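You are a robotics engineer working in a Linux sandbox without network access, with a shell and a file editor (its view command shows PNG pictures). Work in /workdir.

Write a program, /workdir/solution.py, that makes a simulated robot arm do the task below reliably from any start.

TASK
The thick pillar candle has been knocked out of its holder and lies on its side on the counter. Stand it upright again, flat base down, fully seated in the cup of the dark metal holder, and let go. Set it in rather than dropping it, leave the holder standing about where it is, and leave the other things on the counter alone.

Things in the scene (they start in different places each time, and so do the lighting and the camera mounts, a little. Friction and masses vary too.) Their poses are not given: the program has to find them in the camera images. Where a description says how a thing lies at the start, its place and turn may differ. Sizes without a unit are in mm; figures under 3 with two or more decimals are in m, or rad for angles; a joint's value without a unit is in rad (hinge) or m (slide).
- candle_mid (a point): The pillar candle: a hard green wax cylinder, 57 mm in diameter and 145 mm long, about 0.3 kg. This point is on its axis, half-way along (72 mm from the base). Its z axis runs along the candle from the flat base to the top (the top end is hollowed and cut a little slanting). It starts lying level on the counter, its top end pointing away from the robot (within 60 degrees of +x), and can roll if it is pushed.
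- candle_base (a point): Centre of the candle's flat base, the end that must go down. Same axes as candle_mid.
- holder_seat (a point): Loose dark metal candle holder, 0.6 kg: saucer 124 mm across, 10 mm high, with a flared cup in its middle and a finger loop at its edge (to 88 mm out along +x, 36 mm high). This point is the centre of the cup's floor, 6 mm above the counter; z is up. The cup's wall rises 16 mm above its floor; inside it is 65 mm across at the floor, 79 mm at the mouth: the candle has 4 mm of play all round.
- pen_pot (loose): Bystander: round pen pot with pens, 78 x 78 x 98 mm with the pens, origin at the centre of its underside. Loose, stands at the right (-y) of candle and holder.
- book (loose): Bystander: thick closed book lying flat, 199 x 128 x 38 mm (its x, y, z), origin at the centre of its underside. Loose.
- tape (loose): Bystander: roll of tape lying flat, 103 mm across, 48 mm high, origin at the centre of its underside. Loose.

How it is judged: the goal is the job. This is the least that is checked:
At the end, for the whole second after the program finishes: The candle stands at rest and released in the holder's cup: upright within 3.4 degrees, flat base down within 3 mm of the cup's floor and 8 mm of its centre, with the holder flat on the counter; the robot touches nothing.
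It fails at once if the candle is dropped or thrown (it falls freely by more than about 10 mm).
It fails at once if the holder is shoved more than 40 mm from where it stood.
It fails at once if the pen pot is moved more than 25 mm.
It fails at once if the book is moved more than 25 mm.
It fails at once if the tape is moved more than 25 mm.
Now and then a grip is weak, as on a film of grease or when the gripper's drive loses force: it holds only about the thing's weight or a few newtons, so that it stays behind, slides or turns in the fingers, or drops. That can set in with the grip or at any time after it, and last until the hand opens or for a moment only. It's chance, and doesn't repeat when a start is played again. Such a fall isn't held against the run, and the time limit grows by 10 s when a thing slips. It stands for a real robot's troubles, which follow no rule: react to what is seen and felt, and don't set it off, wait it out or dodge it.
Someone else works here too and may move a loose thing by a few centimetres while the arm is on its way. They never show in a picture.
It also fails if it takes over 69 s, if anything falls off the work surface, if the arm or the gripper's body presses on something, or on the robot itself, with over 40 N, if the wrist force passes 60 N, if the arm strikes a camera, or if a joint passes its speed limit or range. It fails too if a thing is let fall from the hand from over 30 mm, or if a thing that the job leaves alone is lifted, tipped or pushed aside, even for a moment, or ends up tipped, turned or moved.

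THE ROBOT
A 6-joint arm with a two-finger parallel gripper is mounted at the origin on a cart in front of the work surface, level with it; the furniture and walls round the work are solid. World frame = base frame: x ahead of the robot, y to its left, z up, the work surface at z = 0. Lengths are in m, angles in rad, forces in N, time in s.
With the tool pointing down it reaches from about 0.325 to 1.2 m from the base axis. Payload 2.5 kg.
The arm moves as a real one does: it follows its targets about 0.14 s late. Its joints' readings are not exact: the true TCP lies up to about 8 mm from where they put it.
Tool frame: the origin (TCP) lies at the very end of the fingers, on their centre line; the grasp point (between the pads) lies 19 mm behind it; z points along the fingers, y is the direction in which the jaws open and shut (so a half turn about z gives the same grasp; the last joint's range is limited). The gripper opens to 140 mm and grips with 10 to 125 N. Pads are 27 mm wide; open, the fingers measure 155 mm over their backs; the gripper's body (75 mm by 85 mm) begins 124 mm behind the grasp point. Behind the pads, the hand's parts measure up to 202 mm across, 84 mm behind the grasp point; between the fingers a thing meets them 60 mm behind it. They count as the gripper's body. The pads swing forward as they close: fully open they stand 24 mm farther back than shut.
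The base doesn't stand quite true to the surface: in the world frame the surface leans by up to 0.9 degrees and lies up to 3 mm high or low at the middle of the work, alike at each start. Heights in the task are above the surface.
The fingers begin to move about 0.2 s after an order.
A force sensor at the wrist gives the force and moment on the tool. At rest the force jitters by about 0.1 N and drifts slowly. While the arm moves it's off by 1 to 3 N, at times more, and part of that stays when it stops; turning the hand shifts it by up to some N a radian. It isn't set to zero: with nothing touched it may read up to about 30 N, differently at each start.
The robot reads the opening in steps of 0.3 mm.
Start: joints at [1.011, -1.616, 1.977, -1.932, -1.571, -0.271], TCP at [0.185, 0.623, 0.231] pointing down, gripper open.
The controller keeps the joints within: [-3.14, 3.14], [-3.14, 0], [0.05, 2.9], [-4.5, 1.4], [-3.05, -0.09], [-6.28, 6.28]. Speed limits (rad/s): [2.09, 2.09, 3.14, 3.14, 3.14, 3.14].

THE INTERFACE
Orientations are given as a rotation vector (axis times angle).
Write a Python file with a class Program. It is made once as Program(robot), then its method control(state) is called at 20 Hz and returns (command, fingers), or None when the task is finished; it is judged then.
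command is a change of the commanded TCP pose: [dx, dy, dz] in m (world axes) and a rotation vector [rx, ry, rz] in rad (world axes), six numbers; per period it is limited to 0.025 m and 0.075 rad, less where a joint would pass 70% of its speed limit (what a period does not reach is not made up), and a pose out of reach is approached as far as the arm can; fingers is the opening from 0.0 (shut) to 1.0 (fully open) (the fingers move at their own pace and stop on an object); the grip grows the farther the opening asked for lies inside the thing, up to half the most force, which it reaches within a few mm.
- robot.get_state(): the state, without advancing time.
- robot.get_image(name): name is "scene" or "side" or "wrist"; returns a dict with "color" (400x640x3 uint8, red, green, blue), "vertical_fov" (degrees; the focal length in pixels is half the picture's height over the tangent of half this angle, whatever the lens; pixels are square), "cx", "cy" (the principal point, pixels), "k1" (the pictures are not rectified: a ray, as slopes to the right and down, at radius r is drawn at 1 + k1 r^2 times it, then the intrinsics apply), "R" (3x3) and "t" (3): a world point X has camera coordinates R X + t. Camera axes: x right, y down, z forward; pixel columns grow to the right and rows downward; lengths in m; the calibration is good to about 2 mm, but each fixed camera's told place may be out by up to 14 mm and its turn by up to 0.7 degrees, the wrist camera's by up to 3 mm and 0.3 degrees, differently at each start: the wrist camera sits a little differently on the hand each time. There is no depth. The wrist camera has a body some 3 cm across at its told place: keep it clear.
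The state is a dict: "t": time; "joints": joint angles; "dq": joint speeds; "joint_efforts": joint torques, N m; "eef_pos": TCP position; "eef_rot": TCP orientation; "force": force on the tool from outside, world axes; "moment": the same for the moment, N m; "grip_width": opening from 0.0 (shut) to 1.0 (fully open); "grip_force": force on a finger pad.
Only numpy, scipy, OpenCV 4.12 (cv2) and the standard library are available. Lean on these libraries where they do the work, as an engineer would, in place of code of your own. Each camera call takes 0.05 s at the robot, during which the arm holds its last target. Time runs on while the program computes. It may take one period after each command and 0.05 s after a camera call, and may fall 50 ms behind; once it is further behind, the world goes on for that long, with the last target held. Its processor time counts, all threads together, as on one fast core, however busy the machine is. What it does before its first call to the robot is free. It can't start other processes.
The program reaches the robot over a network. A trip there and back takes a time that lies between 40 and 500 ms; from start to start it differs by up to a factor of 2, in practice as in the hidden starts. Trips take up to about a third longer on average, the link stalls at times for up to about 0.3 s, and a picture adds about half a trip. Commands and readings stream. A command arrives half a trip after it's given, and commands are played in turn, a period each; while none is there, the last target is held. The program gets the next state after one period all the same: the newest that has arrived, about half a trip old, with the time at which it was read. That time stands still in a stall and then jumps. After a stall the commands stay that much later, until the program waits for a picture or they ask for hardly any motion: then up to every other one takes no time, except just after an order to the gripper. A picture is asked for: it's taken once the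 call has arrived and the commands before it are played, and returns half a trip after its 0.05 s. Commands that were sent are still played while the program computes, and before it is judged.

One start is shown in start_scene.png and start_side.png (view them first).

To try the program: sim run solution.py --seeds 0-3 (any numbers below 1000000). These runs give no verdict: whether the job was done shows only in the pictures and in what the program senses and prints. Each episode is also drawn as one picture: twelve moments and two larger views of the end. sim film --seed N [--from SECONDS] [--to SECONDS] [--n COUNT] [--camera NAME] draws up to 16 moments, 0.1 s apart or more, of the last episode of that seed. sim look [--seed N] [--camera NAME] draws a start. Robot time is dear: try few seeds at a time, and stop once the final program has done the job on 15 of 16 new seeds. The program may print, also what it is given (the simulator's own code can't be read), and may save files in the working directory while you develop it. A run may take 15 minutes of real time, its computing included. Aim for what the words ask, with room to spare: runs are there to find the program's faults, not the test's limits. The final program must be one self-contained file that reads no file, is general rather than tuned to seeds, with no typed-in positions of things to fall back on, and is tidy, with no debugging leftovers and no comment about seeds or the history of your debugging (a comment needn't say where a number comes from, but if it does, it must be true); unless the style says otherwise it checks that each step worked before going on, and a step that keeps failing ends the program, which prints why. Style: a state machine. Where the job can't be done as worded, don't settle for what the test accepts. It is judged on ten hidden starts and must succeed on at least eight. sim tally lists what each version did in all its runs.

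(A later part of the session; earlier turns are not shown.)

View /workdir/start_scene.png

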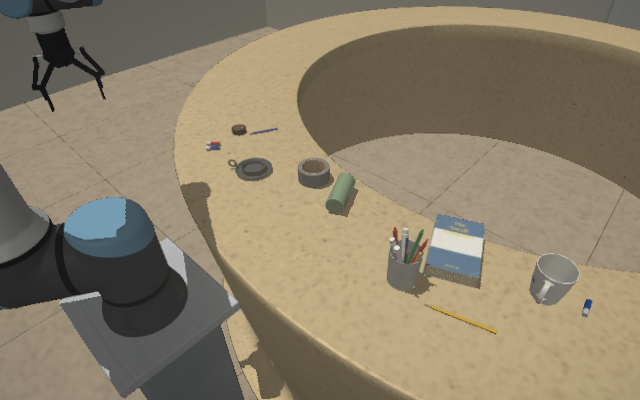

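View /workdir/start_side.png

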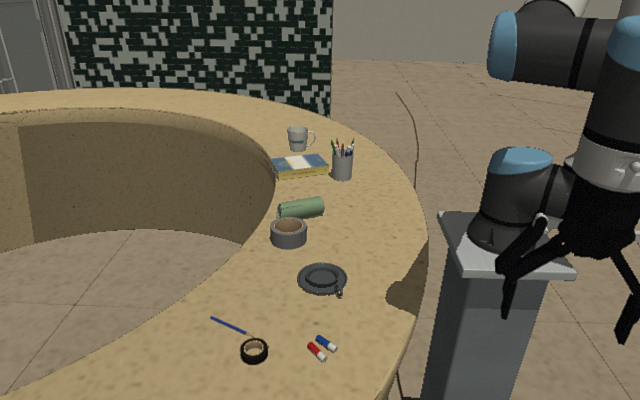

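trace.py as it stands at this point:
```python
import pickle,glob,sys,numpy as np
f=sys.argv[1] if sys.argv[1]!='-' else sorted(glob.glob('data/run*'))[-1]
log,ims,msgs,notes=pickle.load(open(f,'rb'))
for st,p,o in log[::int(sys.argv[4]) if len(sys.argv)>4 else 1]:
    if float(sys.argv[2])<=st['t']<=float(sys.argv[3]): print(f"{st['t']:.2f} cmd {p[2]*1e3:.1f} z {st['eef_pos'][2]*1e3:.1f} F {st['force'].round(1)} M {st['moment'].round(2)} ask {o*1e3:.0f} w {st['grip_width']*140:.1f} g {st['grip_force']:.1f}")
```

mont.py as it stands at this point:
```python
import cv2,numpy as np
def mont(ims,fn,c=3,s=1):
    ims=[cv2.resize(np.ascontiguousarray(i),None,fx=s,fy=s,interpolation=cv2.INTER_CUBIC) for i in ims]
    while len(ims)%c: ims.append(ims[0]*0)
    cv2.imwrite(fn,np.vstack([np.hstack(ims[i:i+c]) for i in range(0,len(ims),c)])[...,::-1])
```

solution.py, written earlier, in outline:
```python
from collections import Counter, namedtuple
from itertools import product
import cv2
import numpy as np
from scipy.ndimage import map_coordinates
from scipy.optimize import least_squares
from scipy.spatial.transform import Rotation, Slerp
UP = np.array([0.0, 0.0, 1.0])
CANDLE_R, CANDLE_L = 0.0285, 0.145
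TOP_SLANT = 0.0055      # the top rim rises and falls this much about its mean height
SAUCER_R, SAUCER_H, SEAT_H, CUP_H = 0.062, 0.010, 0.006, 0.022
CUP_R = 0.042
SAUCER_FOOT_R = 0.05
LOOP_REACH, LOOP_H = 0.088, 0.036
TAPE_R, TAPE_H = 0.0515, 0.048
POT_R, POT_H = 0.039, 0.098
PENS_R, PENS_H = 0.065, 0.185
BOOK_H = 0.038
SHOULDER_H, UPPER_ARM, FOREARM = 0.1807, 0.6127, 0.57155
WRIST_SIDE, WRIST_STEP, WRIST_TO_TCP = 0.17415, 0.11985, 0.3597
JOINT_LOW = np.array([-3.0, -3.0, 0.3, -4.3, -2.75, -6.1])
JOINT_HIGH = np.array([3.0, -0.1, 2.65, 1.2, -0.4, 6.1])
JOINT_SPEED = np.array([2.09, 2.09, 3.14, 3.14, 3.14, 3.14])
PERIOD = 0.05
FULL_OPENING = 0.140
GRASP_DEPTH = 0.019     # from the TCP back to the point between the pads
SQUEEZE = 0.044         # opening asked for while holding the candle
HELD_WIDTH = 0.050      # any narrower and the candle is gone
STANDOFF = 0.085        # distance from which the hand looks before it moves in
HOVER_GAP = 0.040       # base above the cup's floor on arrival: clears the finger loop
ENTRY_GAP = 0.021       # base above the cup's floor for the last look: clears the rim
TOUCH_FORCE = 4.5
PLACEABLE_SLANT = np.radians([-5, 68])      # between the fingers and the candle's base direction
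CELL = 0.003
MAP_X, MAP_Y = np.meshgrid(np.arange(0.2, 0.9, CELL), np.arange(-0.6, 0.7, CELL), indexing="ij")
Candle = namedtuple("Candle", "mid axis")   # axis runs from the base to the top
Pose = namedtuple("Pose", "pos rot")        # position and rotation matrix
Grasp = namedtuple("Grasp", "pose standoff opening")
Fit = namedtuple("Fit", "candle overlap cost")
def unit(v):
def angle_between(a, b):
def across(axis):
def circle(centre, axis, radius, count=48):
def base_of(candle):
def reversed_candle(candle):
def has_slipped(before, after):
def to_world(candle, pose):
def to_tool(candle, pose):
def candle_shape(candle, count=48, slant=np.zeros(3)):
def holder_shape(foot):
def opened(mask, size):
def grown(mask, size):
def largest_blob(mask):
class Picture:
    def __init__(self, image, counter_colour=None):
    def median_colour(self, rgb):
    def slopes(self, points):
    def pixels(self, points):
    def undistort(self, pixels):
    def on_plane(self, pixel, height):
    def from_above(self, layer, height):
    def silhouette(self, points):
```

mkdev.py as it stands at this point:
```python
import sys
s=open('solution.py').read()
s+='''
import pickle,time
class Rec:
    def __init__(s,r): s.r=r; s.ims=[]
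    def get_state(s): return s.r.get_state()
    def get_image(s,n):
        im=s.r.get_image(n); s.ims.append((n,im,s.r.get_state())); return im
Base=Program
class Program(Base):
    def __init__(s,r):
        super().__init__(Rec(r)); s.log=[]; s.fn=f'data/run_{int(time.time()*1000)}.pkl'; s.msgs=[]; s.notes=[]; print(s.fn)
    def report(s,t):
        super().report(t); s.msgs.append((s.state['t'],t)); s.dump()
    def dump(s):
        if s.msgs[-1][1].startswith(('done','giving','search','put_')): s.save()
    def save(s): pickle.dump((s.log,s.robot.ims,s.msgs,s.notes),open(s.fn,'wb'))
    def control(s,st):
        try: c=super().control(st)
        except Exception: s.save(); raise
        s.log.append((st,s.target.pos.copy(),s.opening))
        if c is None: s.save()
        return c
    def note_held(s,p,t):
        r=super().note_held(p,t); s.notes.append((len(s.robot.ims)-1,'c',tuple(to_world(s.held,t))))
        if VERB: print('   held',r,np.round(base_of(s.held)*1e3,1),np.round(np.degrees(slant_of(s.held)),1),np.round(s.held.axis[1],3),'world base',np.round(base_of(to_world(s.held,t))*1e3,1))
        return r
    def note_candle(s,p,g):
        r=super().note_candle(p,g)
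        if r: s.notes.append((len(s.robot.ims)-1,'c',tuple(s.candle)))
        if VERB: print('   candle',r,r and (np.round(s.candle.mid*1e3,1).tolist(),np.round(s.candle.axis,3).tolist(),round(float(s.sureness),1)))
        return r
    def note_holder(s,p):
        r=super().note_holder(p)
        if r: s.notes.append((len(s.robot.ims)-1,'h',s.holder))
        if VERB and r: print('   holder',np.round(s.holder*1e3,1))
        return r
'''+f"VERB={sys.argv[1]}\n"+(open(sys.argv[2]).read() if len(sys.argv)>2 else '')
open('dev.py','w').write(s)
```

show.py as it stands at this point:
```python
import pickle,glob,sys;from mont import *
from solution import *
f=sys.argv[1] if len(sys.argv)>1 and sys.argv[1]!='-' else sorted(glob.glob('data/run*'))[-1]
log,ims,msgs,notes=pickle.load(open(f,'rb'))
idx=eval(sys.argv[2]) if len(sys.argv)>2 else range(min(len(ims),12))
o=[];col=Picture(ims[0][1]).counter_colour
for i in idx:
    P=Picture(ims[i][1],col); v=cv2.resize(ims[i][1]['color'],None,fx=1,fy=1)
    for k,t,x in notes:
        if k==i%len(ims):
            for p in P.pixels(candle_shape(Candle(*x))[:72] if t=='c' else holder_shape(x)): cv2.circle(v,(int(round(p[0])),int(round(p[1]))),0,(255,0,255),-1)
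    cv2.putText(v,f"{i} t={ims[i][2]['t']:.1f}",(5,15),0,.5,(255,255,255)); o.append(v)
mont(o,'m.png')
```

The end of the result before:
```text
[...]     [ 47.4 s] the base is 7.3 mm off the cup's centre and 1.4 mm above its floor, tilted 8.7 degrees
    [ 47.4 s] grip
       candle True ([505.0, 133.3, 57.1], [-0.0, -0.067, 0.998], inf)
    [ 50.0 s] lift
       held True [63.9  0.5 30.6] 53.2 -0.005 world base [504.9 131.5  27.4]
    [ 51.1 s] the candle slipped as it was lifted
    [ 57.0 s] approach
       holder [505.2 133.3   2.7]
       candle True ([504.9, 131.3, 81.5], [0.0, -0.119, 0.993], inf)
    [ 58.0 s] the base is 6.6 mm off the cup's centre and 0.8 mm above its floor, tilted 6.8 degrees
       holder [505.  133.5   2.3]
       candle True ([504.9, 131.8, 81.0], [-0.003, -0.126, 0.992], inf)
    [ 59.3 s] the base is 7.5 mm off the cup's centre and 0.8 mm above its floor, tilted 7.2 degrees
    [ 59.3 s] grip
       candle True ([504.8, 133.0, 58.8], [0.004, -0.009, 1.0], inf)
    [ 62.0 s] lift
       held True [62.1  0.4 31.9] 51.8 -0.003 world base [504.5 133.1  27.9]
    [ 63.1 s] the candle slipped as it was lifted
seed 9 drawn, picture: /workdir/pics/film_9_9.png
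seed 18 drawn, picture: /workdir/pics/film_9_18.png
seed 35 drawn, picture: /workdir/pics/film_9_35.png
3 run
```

```bash
cd /workdir; sed -i "s/{int(time.time()\*1000)}.pkl/{time.time_ns()\/\/1000}.pkl/; s/startswith(('done','giving','search','put_'))/startswith(('done','giving','search','put_','release','approach'))/" mkdev.py; python3 show.py data/run_1799218132256.pkl "range(3,12)"; python3 trace.py data/run_1799218132256.pkl 10 24 4; sim film --seed 9 --from 19 --to 26 --n 12 --camera scene
```

View /workdir/m.png

View /workdir/pics/film_9_9.png

```text
10.28 cmd 50.1 z 36.2 F [-4.1 -1.9 -8.9] M [ 1.7  -1.83 -0.07] ask 44 w 55.3 g 62.5
10.48 cmd 78.5 z 39.2 F [-4.2 -1.6 -9.9] M [ 1.8  -1.92 -0.05] ask 44 w 55.3 g 62.5
10.68 cmd 99.5 z 58.7 F [ -4.   -3.3 -10.4] M [ 1.7  -1.95  0.  ] ask 44 w 55.3 g 62.5
10.88 cmd 102.9 z 85.8 F [-2.2 -3.2 -7.9] M [ 1.5  -1.75  0.03] ask 44 w 55.3 g 62.5
11.08 cmd 104.6 z 100.0 F [-4.8 -0.6 -7. ] M [ 1.17 -1.42 -0.03] ask 44 w 55.3 g 62.6
11.28 cmd 106.3 z 102.8 F [-3.2 -2.  -8.5] M [ 0.66 -0.99 -0.04] ask 44 w 55.3 g 62.7
11.47 cmd 108.0 z 104.4 F [-4.1 -3.5 -6.5] M [ 0.03 -0.63 -0.02] ask 44 w 55.3 g 62.7
11.68 cmd 109.6 z 106.0 F [ -6.6  -2.9 -10. ] M [-0.72 -0.34  0.  ] ask 44 w 55.3 g 62.7
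11.88 cmd 110.4 z 107.4 F [-5.3 -1.9 -7.2] M [-1.41 -0.11  0.02] ask 44 w 55.3 g 62.7
12.08 cmd 110.4 z 108.8 F [-5.4 -1.7 -9.1] M [-2.06  0.04  0.06] ask 44 w 55.3 g 62.8
12.28 cmd 110.4 z 109.8 F [-4.  -2.4 -8.7] M [-2.44  0.06  0.06] ask 44 w 55.3 g 62.8
12.48 cmd 111.4 z 110.0 F [-4.9 -2.2 -8.7] M [-2.52  0.02  0.02] ask 44 w 55.3 g 62.8
13.27 cmd 123.8 z 110.2 F [-4.3 -2.7 -8.5] M [-2.53  0.01  0.01] ask 44 w 55.3 g 62.8
13.46 cmd 138.3 z 114.1 F [-4.6 -2.2 -9.8] M [-2.62  0.03  0.01] ask 44 w 55.3 g 62.8
13.67 cmd 142.8 z 128.3 F [-4.  -2.4 -8.8] M [-2.54  0.02  0.01] ask 44 w 55.3 g 62.8
13.87 cmd 143.1 z 139.3 F [-4.2 -2.8 -8.7] M [-2.46  0.02  0.02] ask 44 w 55.3 g 62.8
14.06 cmd 143.1 z 142.4 F [-4.1 -1.5 -7.1] M [-1.77  0.01 -0.  ] ask 44 w 55.3 g 62.8
14.87 cmd 138.0 z 142.8 F [-3.9 -2.4 -9. ] M [-1.85  0.04  0.02] ask 44 w 55.3 g 62.8
15.07 cmd 126.0 z 142.3 F [-4.1 -1.6 -8.8] M [-1.8   0.03  0.02] ask 44 w 55.3 g 62.8
15.27 cmd 125.1 z 133.6 F [-3.5 -2.2 -9.4] M [-1.84  0.04  0.01] ask 44 w 55.3 g 62.8
15.47 cmd 125.1 z 125.5 F [-4.4 -2.5 -9.3] M [-1.86  0.04  0.03] ask 44 w 55.3 g 62.8
16.25 cmd 124.8 z 124.9 F [-4.  -2.3 -8.5] M [-1.84  0.04  0.01] ask 44 w 55.3 g 62.8
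16.46 cmd 124.8 z 124.7 F [-4.1 -2.1 -8.5] M [-1.82  0.04  0.02] ask 44 w 55.3 g 62.8
16.66 cmd 124.3 z 124.6 F [-4.1 -2.6 -8.6] M [-1.83  0.05  0.02] ask 44 w 55.3 g 62.8
16.85 cmd 122.6 z 124.6 F [-4.1 -2.7 -8.7] M [-1.83  0.04  0.02] ask 44 w 55.3 g 62.8
17.06 cmd 121.4 z 123.4 F [-4.4 -2.5 -8.8] M [-1.84  0.04  0.02] ask 44 w 55.3 g 62.8
17.26 cmd 120.1 z 122.1 F [-4.4 -2.5 -9. ] M [-1.83  0.05  0.03] ask 44 w 55.3 g 62.8
17.46 cmd 118.7 z 120.7 F [-4.3 -2.4 -8. ] M [-1.83  0.03  0.02] ask 44 w 55.3 g 62.8
17.65 cmd 117.6 z 119.6 F [-4.3 -2.5 -8.1] M [-1.83  0.04  0.01] ask 44 w 55.3 g 62.8
17.85 cmd 116.2 z 118.2 F [-4.3 -2.3 -8.4] M [-1.83  0.03  0.03] ask 44 w 55.3 g 62.8
18.06 cmd 114.9 z 116.9 F [-4.2 -2.3 -8.5] M [-1.84  0.04  0.02] ask 44 w 55.3 g 62.8
18.26 cmd 113.6 z 115.6 F [-4.4 -2.4 -8.2] M [-1.83  0.04  0.03] ask 44 w 55.3 g 62.8
18.46 cmd 112.3 z 114.3 F [-4.3 -2.5 -8.7] M [-1.83  0.05  0.03] ask 44 w 55.3 g 62.8
18.66 cmd 111.0 z 113.0 F [-4.3 -2.2 -8.9] M [-1.84  0.05  0.03] ask 44 w 55.3 g 62.8
18.86 cmd 109.7 z 111.7 F [-4.4 -1.7 -8.5] M [-1.83  0.04  0.03] ask 44 w 55.3 g 62.8
19.06 cmd 108.5 z 110.5 F [-4.1 -2.8 -8.4] M [-1.83  0.04  0.02] ask 44 w 55.3 g 62.8
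19.26 cmd 107.2 z 109.2 F [-3.9 -2.5 -8.8] M [-1.84  0.05  0.02] ask 44 w 55.3 g 62.8
19.45 cmd 105.9 z 107.9 F [-4.  -2.2 -8.5] M [-1.83  0.05  0.02] ask 44 w 55.3 g 62.8
19.65 cmd 105.4 z 106.6 F [-4.2 -2.5 -8.6] M [-1.84  0.04  0.03] ask 44 w 55.3 g 62.8
19.86 cmd 104.5 z 105.7 F [-4.1 -2.  -8.6] M [-1.83  0.03  0.03] ask 44 w 55.3 g 62.8
20.06 cmd 103.6 z 104.8 F [-4.1 -2.2 -8.9] M [-1.84  0.05  0.03] ask 44 w 55.3 g 62.8
20.25 cmd 102.9 z 104.1 F [-4.5 -2.3 -8.8] M [-1.83  0.04  0.04] ask 44 w 55.3 g 62.8
20.45 cmd 102.0 z 103.2 F [-4.4 -2.1 -8.5] M [-1.83  0.03  0.02] ask 44 w 55.3 g 62.8
20.66 cmd 101.2 z 102.4 F [-4.1 -2.3 -8.4] M [-1.83  0.04  0.03] ask 44 w 55.3 g 62.8
20.86 cmd 100.4 z 101.6 F [-4.1 -2.2 -8.3] M [-1.83  0.03  0.02] ask 44 w 55.3 g 62.8
21.05 cmd 99.6 z 100.8 F [-4.1 -2.6 -8.3] M [-1.83  0.03  0.02] ask 44 w 55.3 g 62.8
21.26 cmd 98.8 z 100.0 F [-4.2 -2.3 -8.9] M [-1.83  0.03  0.02] ask 44 w 55.3 g 62.8
21.46 cmd 97.9 z 99.1 F [-4.4 -2.1 -8.6] M [-1.84  0.04  0.02] ask 44 w 55.3 g 62.8
21.66 cmd 97.1 z 98.3 F [-4.5 -1.8 -8.9] M [-1.84  0.05  0.03] ask 44 w 55.3 g 62.8
21.86 cmd 96.9 z 97.5 F [-4.4 -2.1 -8.9] M [-1.84  0.05  0.03] ask 44 w 55.3 g 62.8
22.54 cmd 96.9 z 96.6 F [-4.3 -1.9 -8.8] M [-1.83  0.04  0.03] ask 44 w 55.3 g 62.8
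22.74 cmd 96.9 z 96.6 F [-4.2 -2.  -8.7] M [-1.84  0.04  0.03] ask 90 w 55.3 g 62.8
22.94 cmd 96.9 z 96.6 F [-4.3 -1.9 -8.8] M [-1.83  0.05  0.02] ask 90 w 55.3 g 62.8
23.13 cmd 97.4 z 96.9 F [-4.5 -2.2 -4.8] M [-1.2   0.04  0.02] ask 90 w 90.0 g 0.0
23.34 cmd 105.0 z 96.9 F [-4.3 -1.9 -5. ] M [-1.2   0.03  0.02] ask 90 w 90.0 g 0.0
23.54 cmd 115.8 z 99.0 F [-3.4 -1.3 -4.4] M [-1.14  0.04  0.02] ask 90 w 90.0 g 0.0
23.73 cmd 126.6 z 107.4 F [-4.6 -1.8 -5.3] M [-1.19  0.03  0.01] ask 90 w 90.0 g 0.0
23.93 cmd 132.0 z 118.1 F [-3.6 -2.4 -5.7] M [-1.2   0.03  0.02] ask 90 w 90.0 g 0.0
picture: /workdir/pics/part_0_9.png
Traceback (most recent call last):
  File "/workdir/show.py", line 8, in <module>
    P=Picture(ims[i][1],col); v=cv2.resize(ims[i][1]['color'],None,fx=1,fy=1)
              ~~~^^^
IndexError: list index out of range
```

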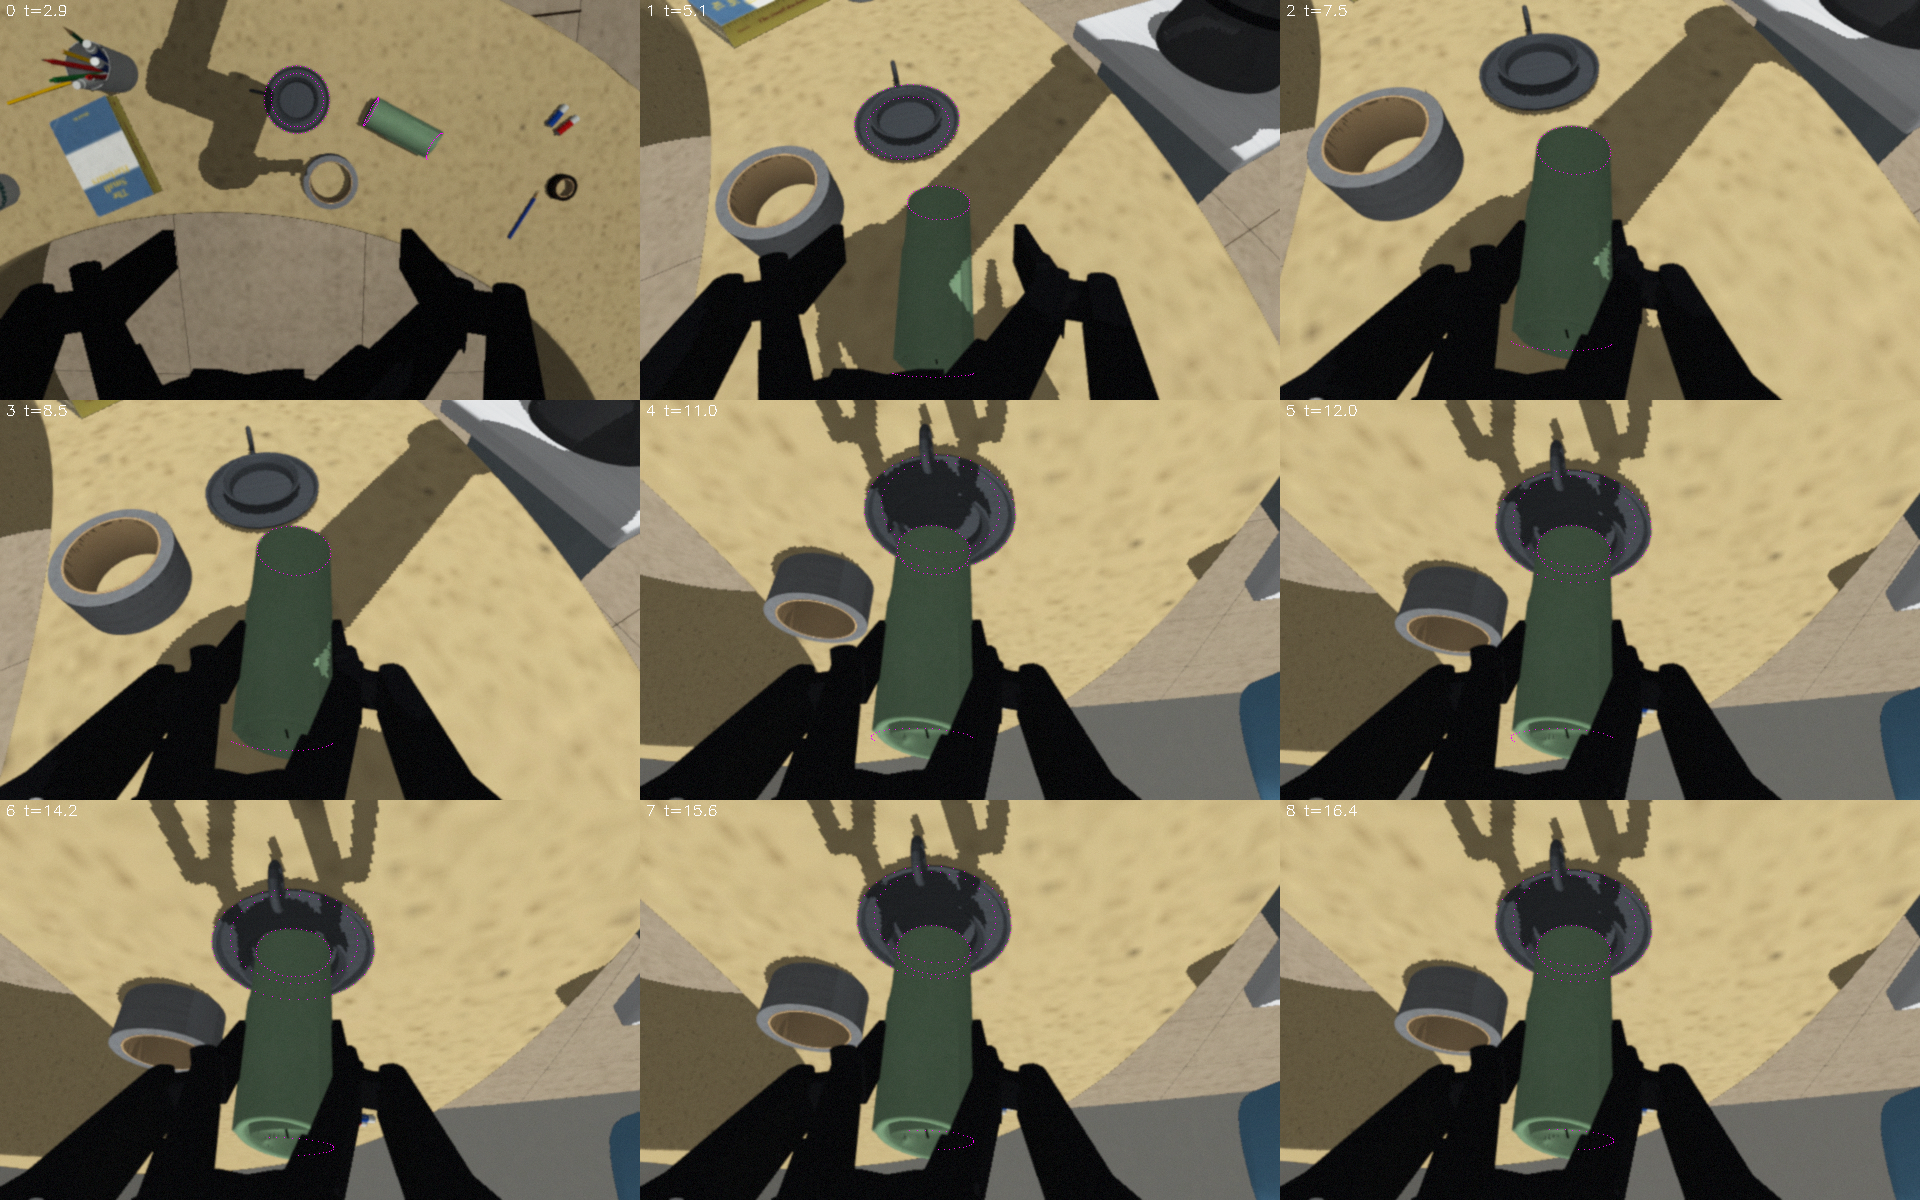

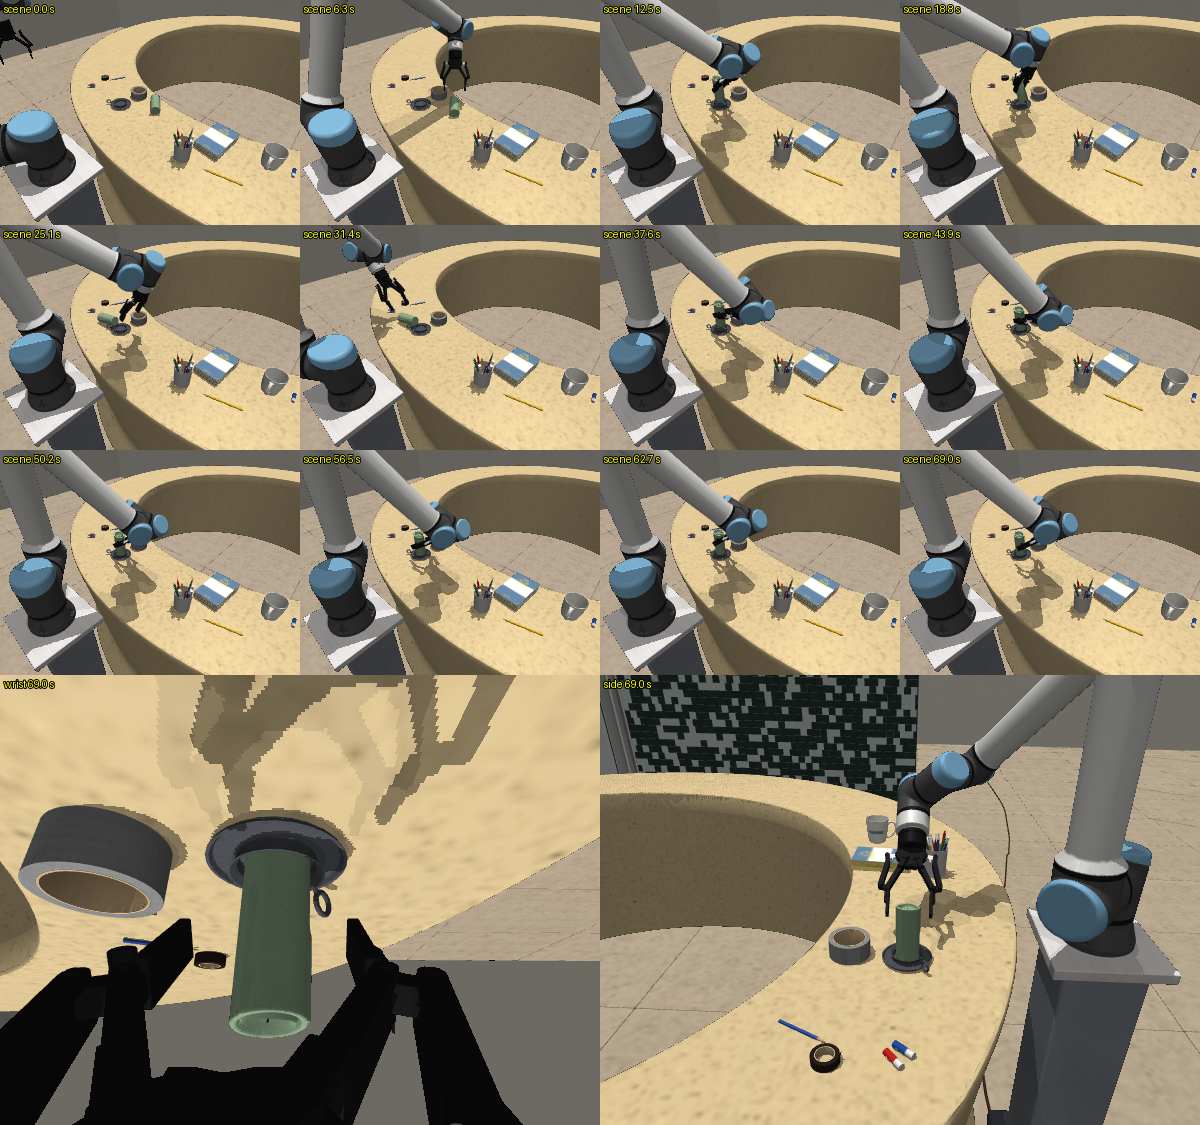

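```bash
cd /workdir; sed -i 's/^for i in idx:/for i in [i for i in idx if i<len(ims)]:/' show.py; python3 show.py data/run_1799218132256.pkl "range(1,10)"
```

View /workdir/m.png

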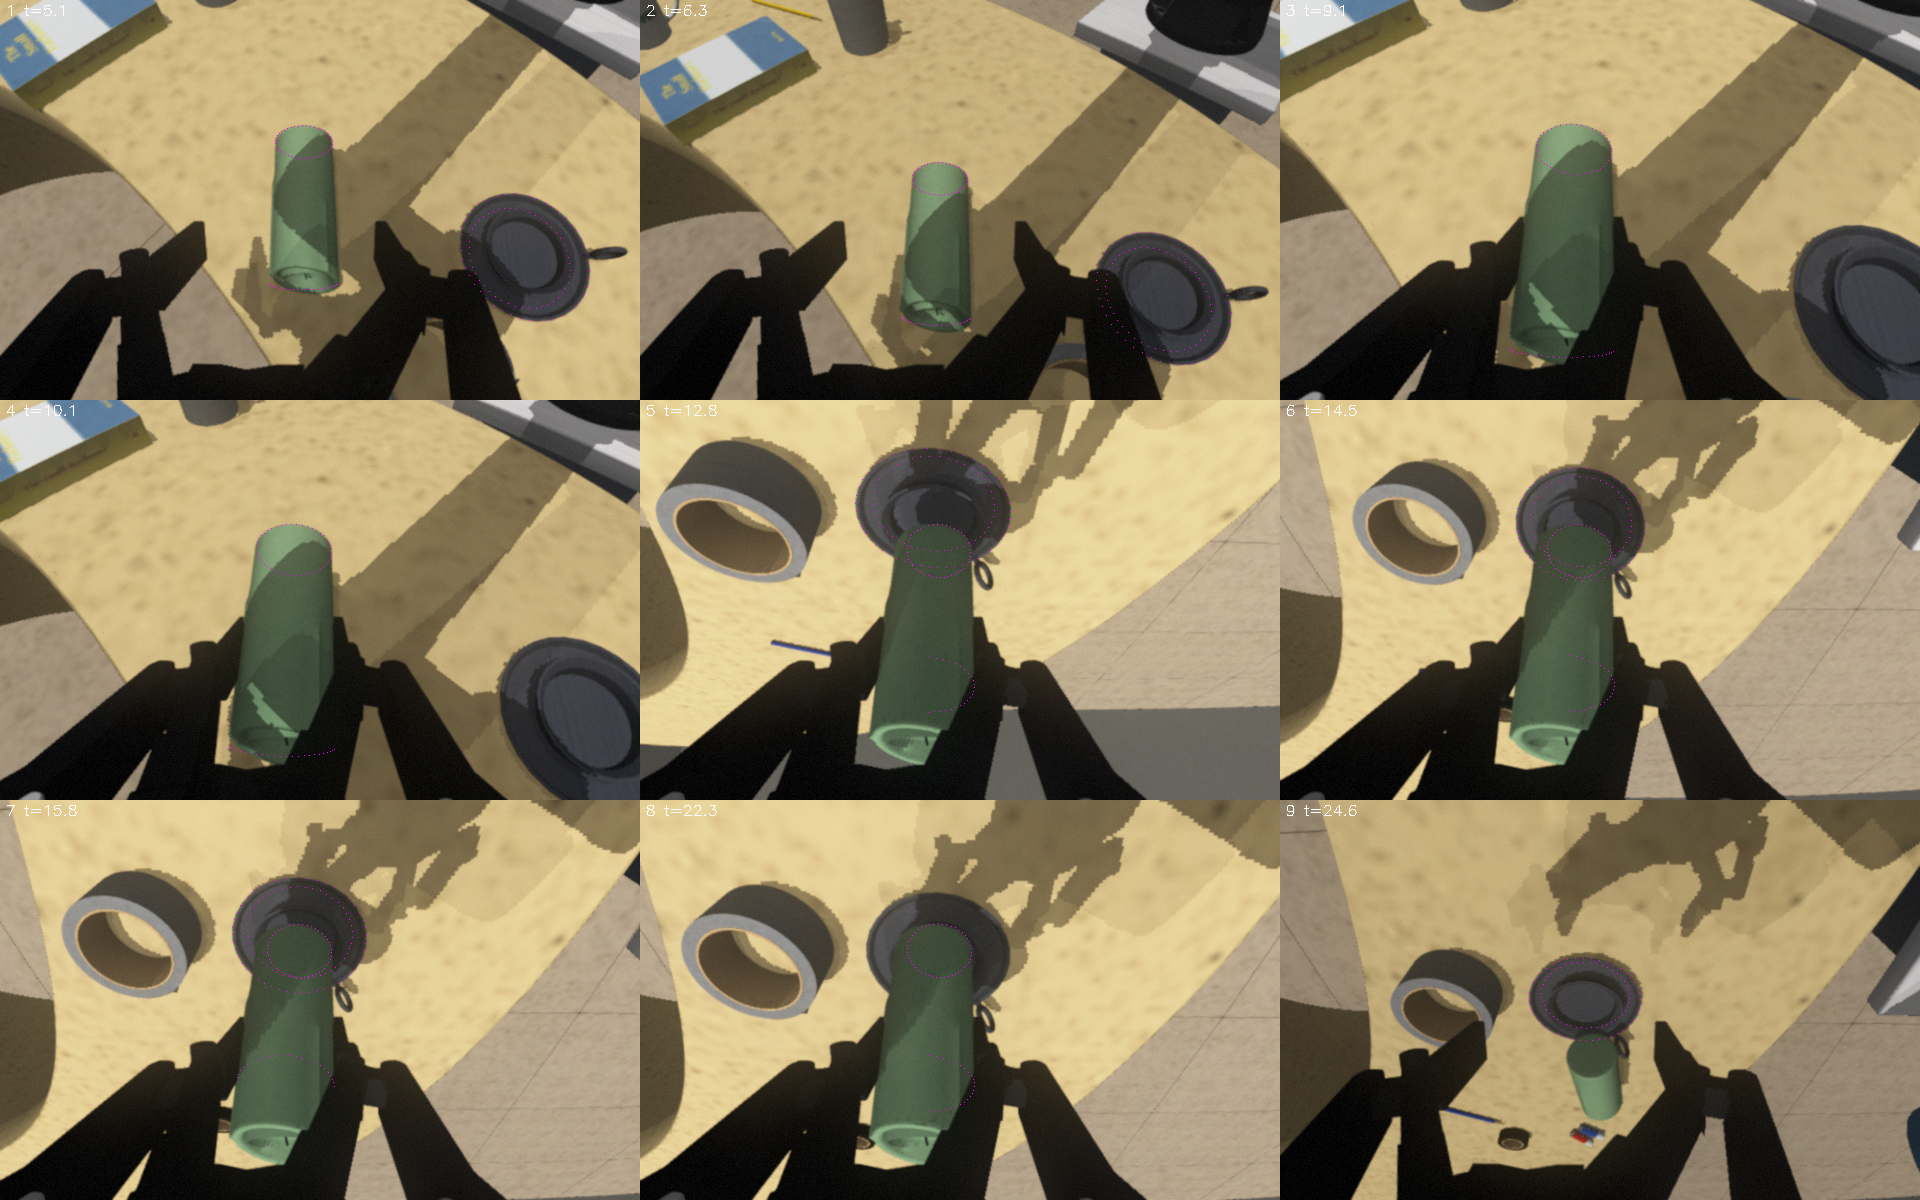

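```bash
cd /workdir; cat > t5.py <<'E'
import pickle,glob;from mont import *
from solution import *
fs=sorted(glob.glob('data/run*'));print(fs)
o=[];o2=[]
for f,idx in((fs[0],(1,2,4)),(fs[-1],(2,3,5))):
    log,ims,msgs,notes=pickle.load(open(f,'rb'));col=Picture(ims[0][1]).counter_colour
    for i in idx:
        P=Picture(ims[i][1],col); l=cv2.GaussianBlur(P.light,(0,0),1)
        o.append(cv2.applyColorMap(np.clip(l/.4*255,0,255).astype(np.uint8),cv2.COLORMAP_TURBO)[...,::-1])
        o2.append(np.clip(ims[i][1]['color'][110:380,220:380]*1.6,0,255).astype(np.uint8))
mont(o,'m.png');mont(o2,'m2.png',3,3.6)
E
python3 t5.py
```

View /workdir/m.png

View /workdir/m2.png

```text
['data/run_1799217817135.pkl', 'data/run_1799218132253.pkl', 'data/run_1799218132256.pkl']
```

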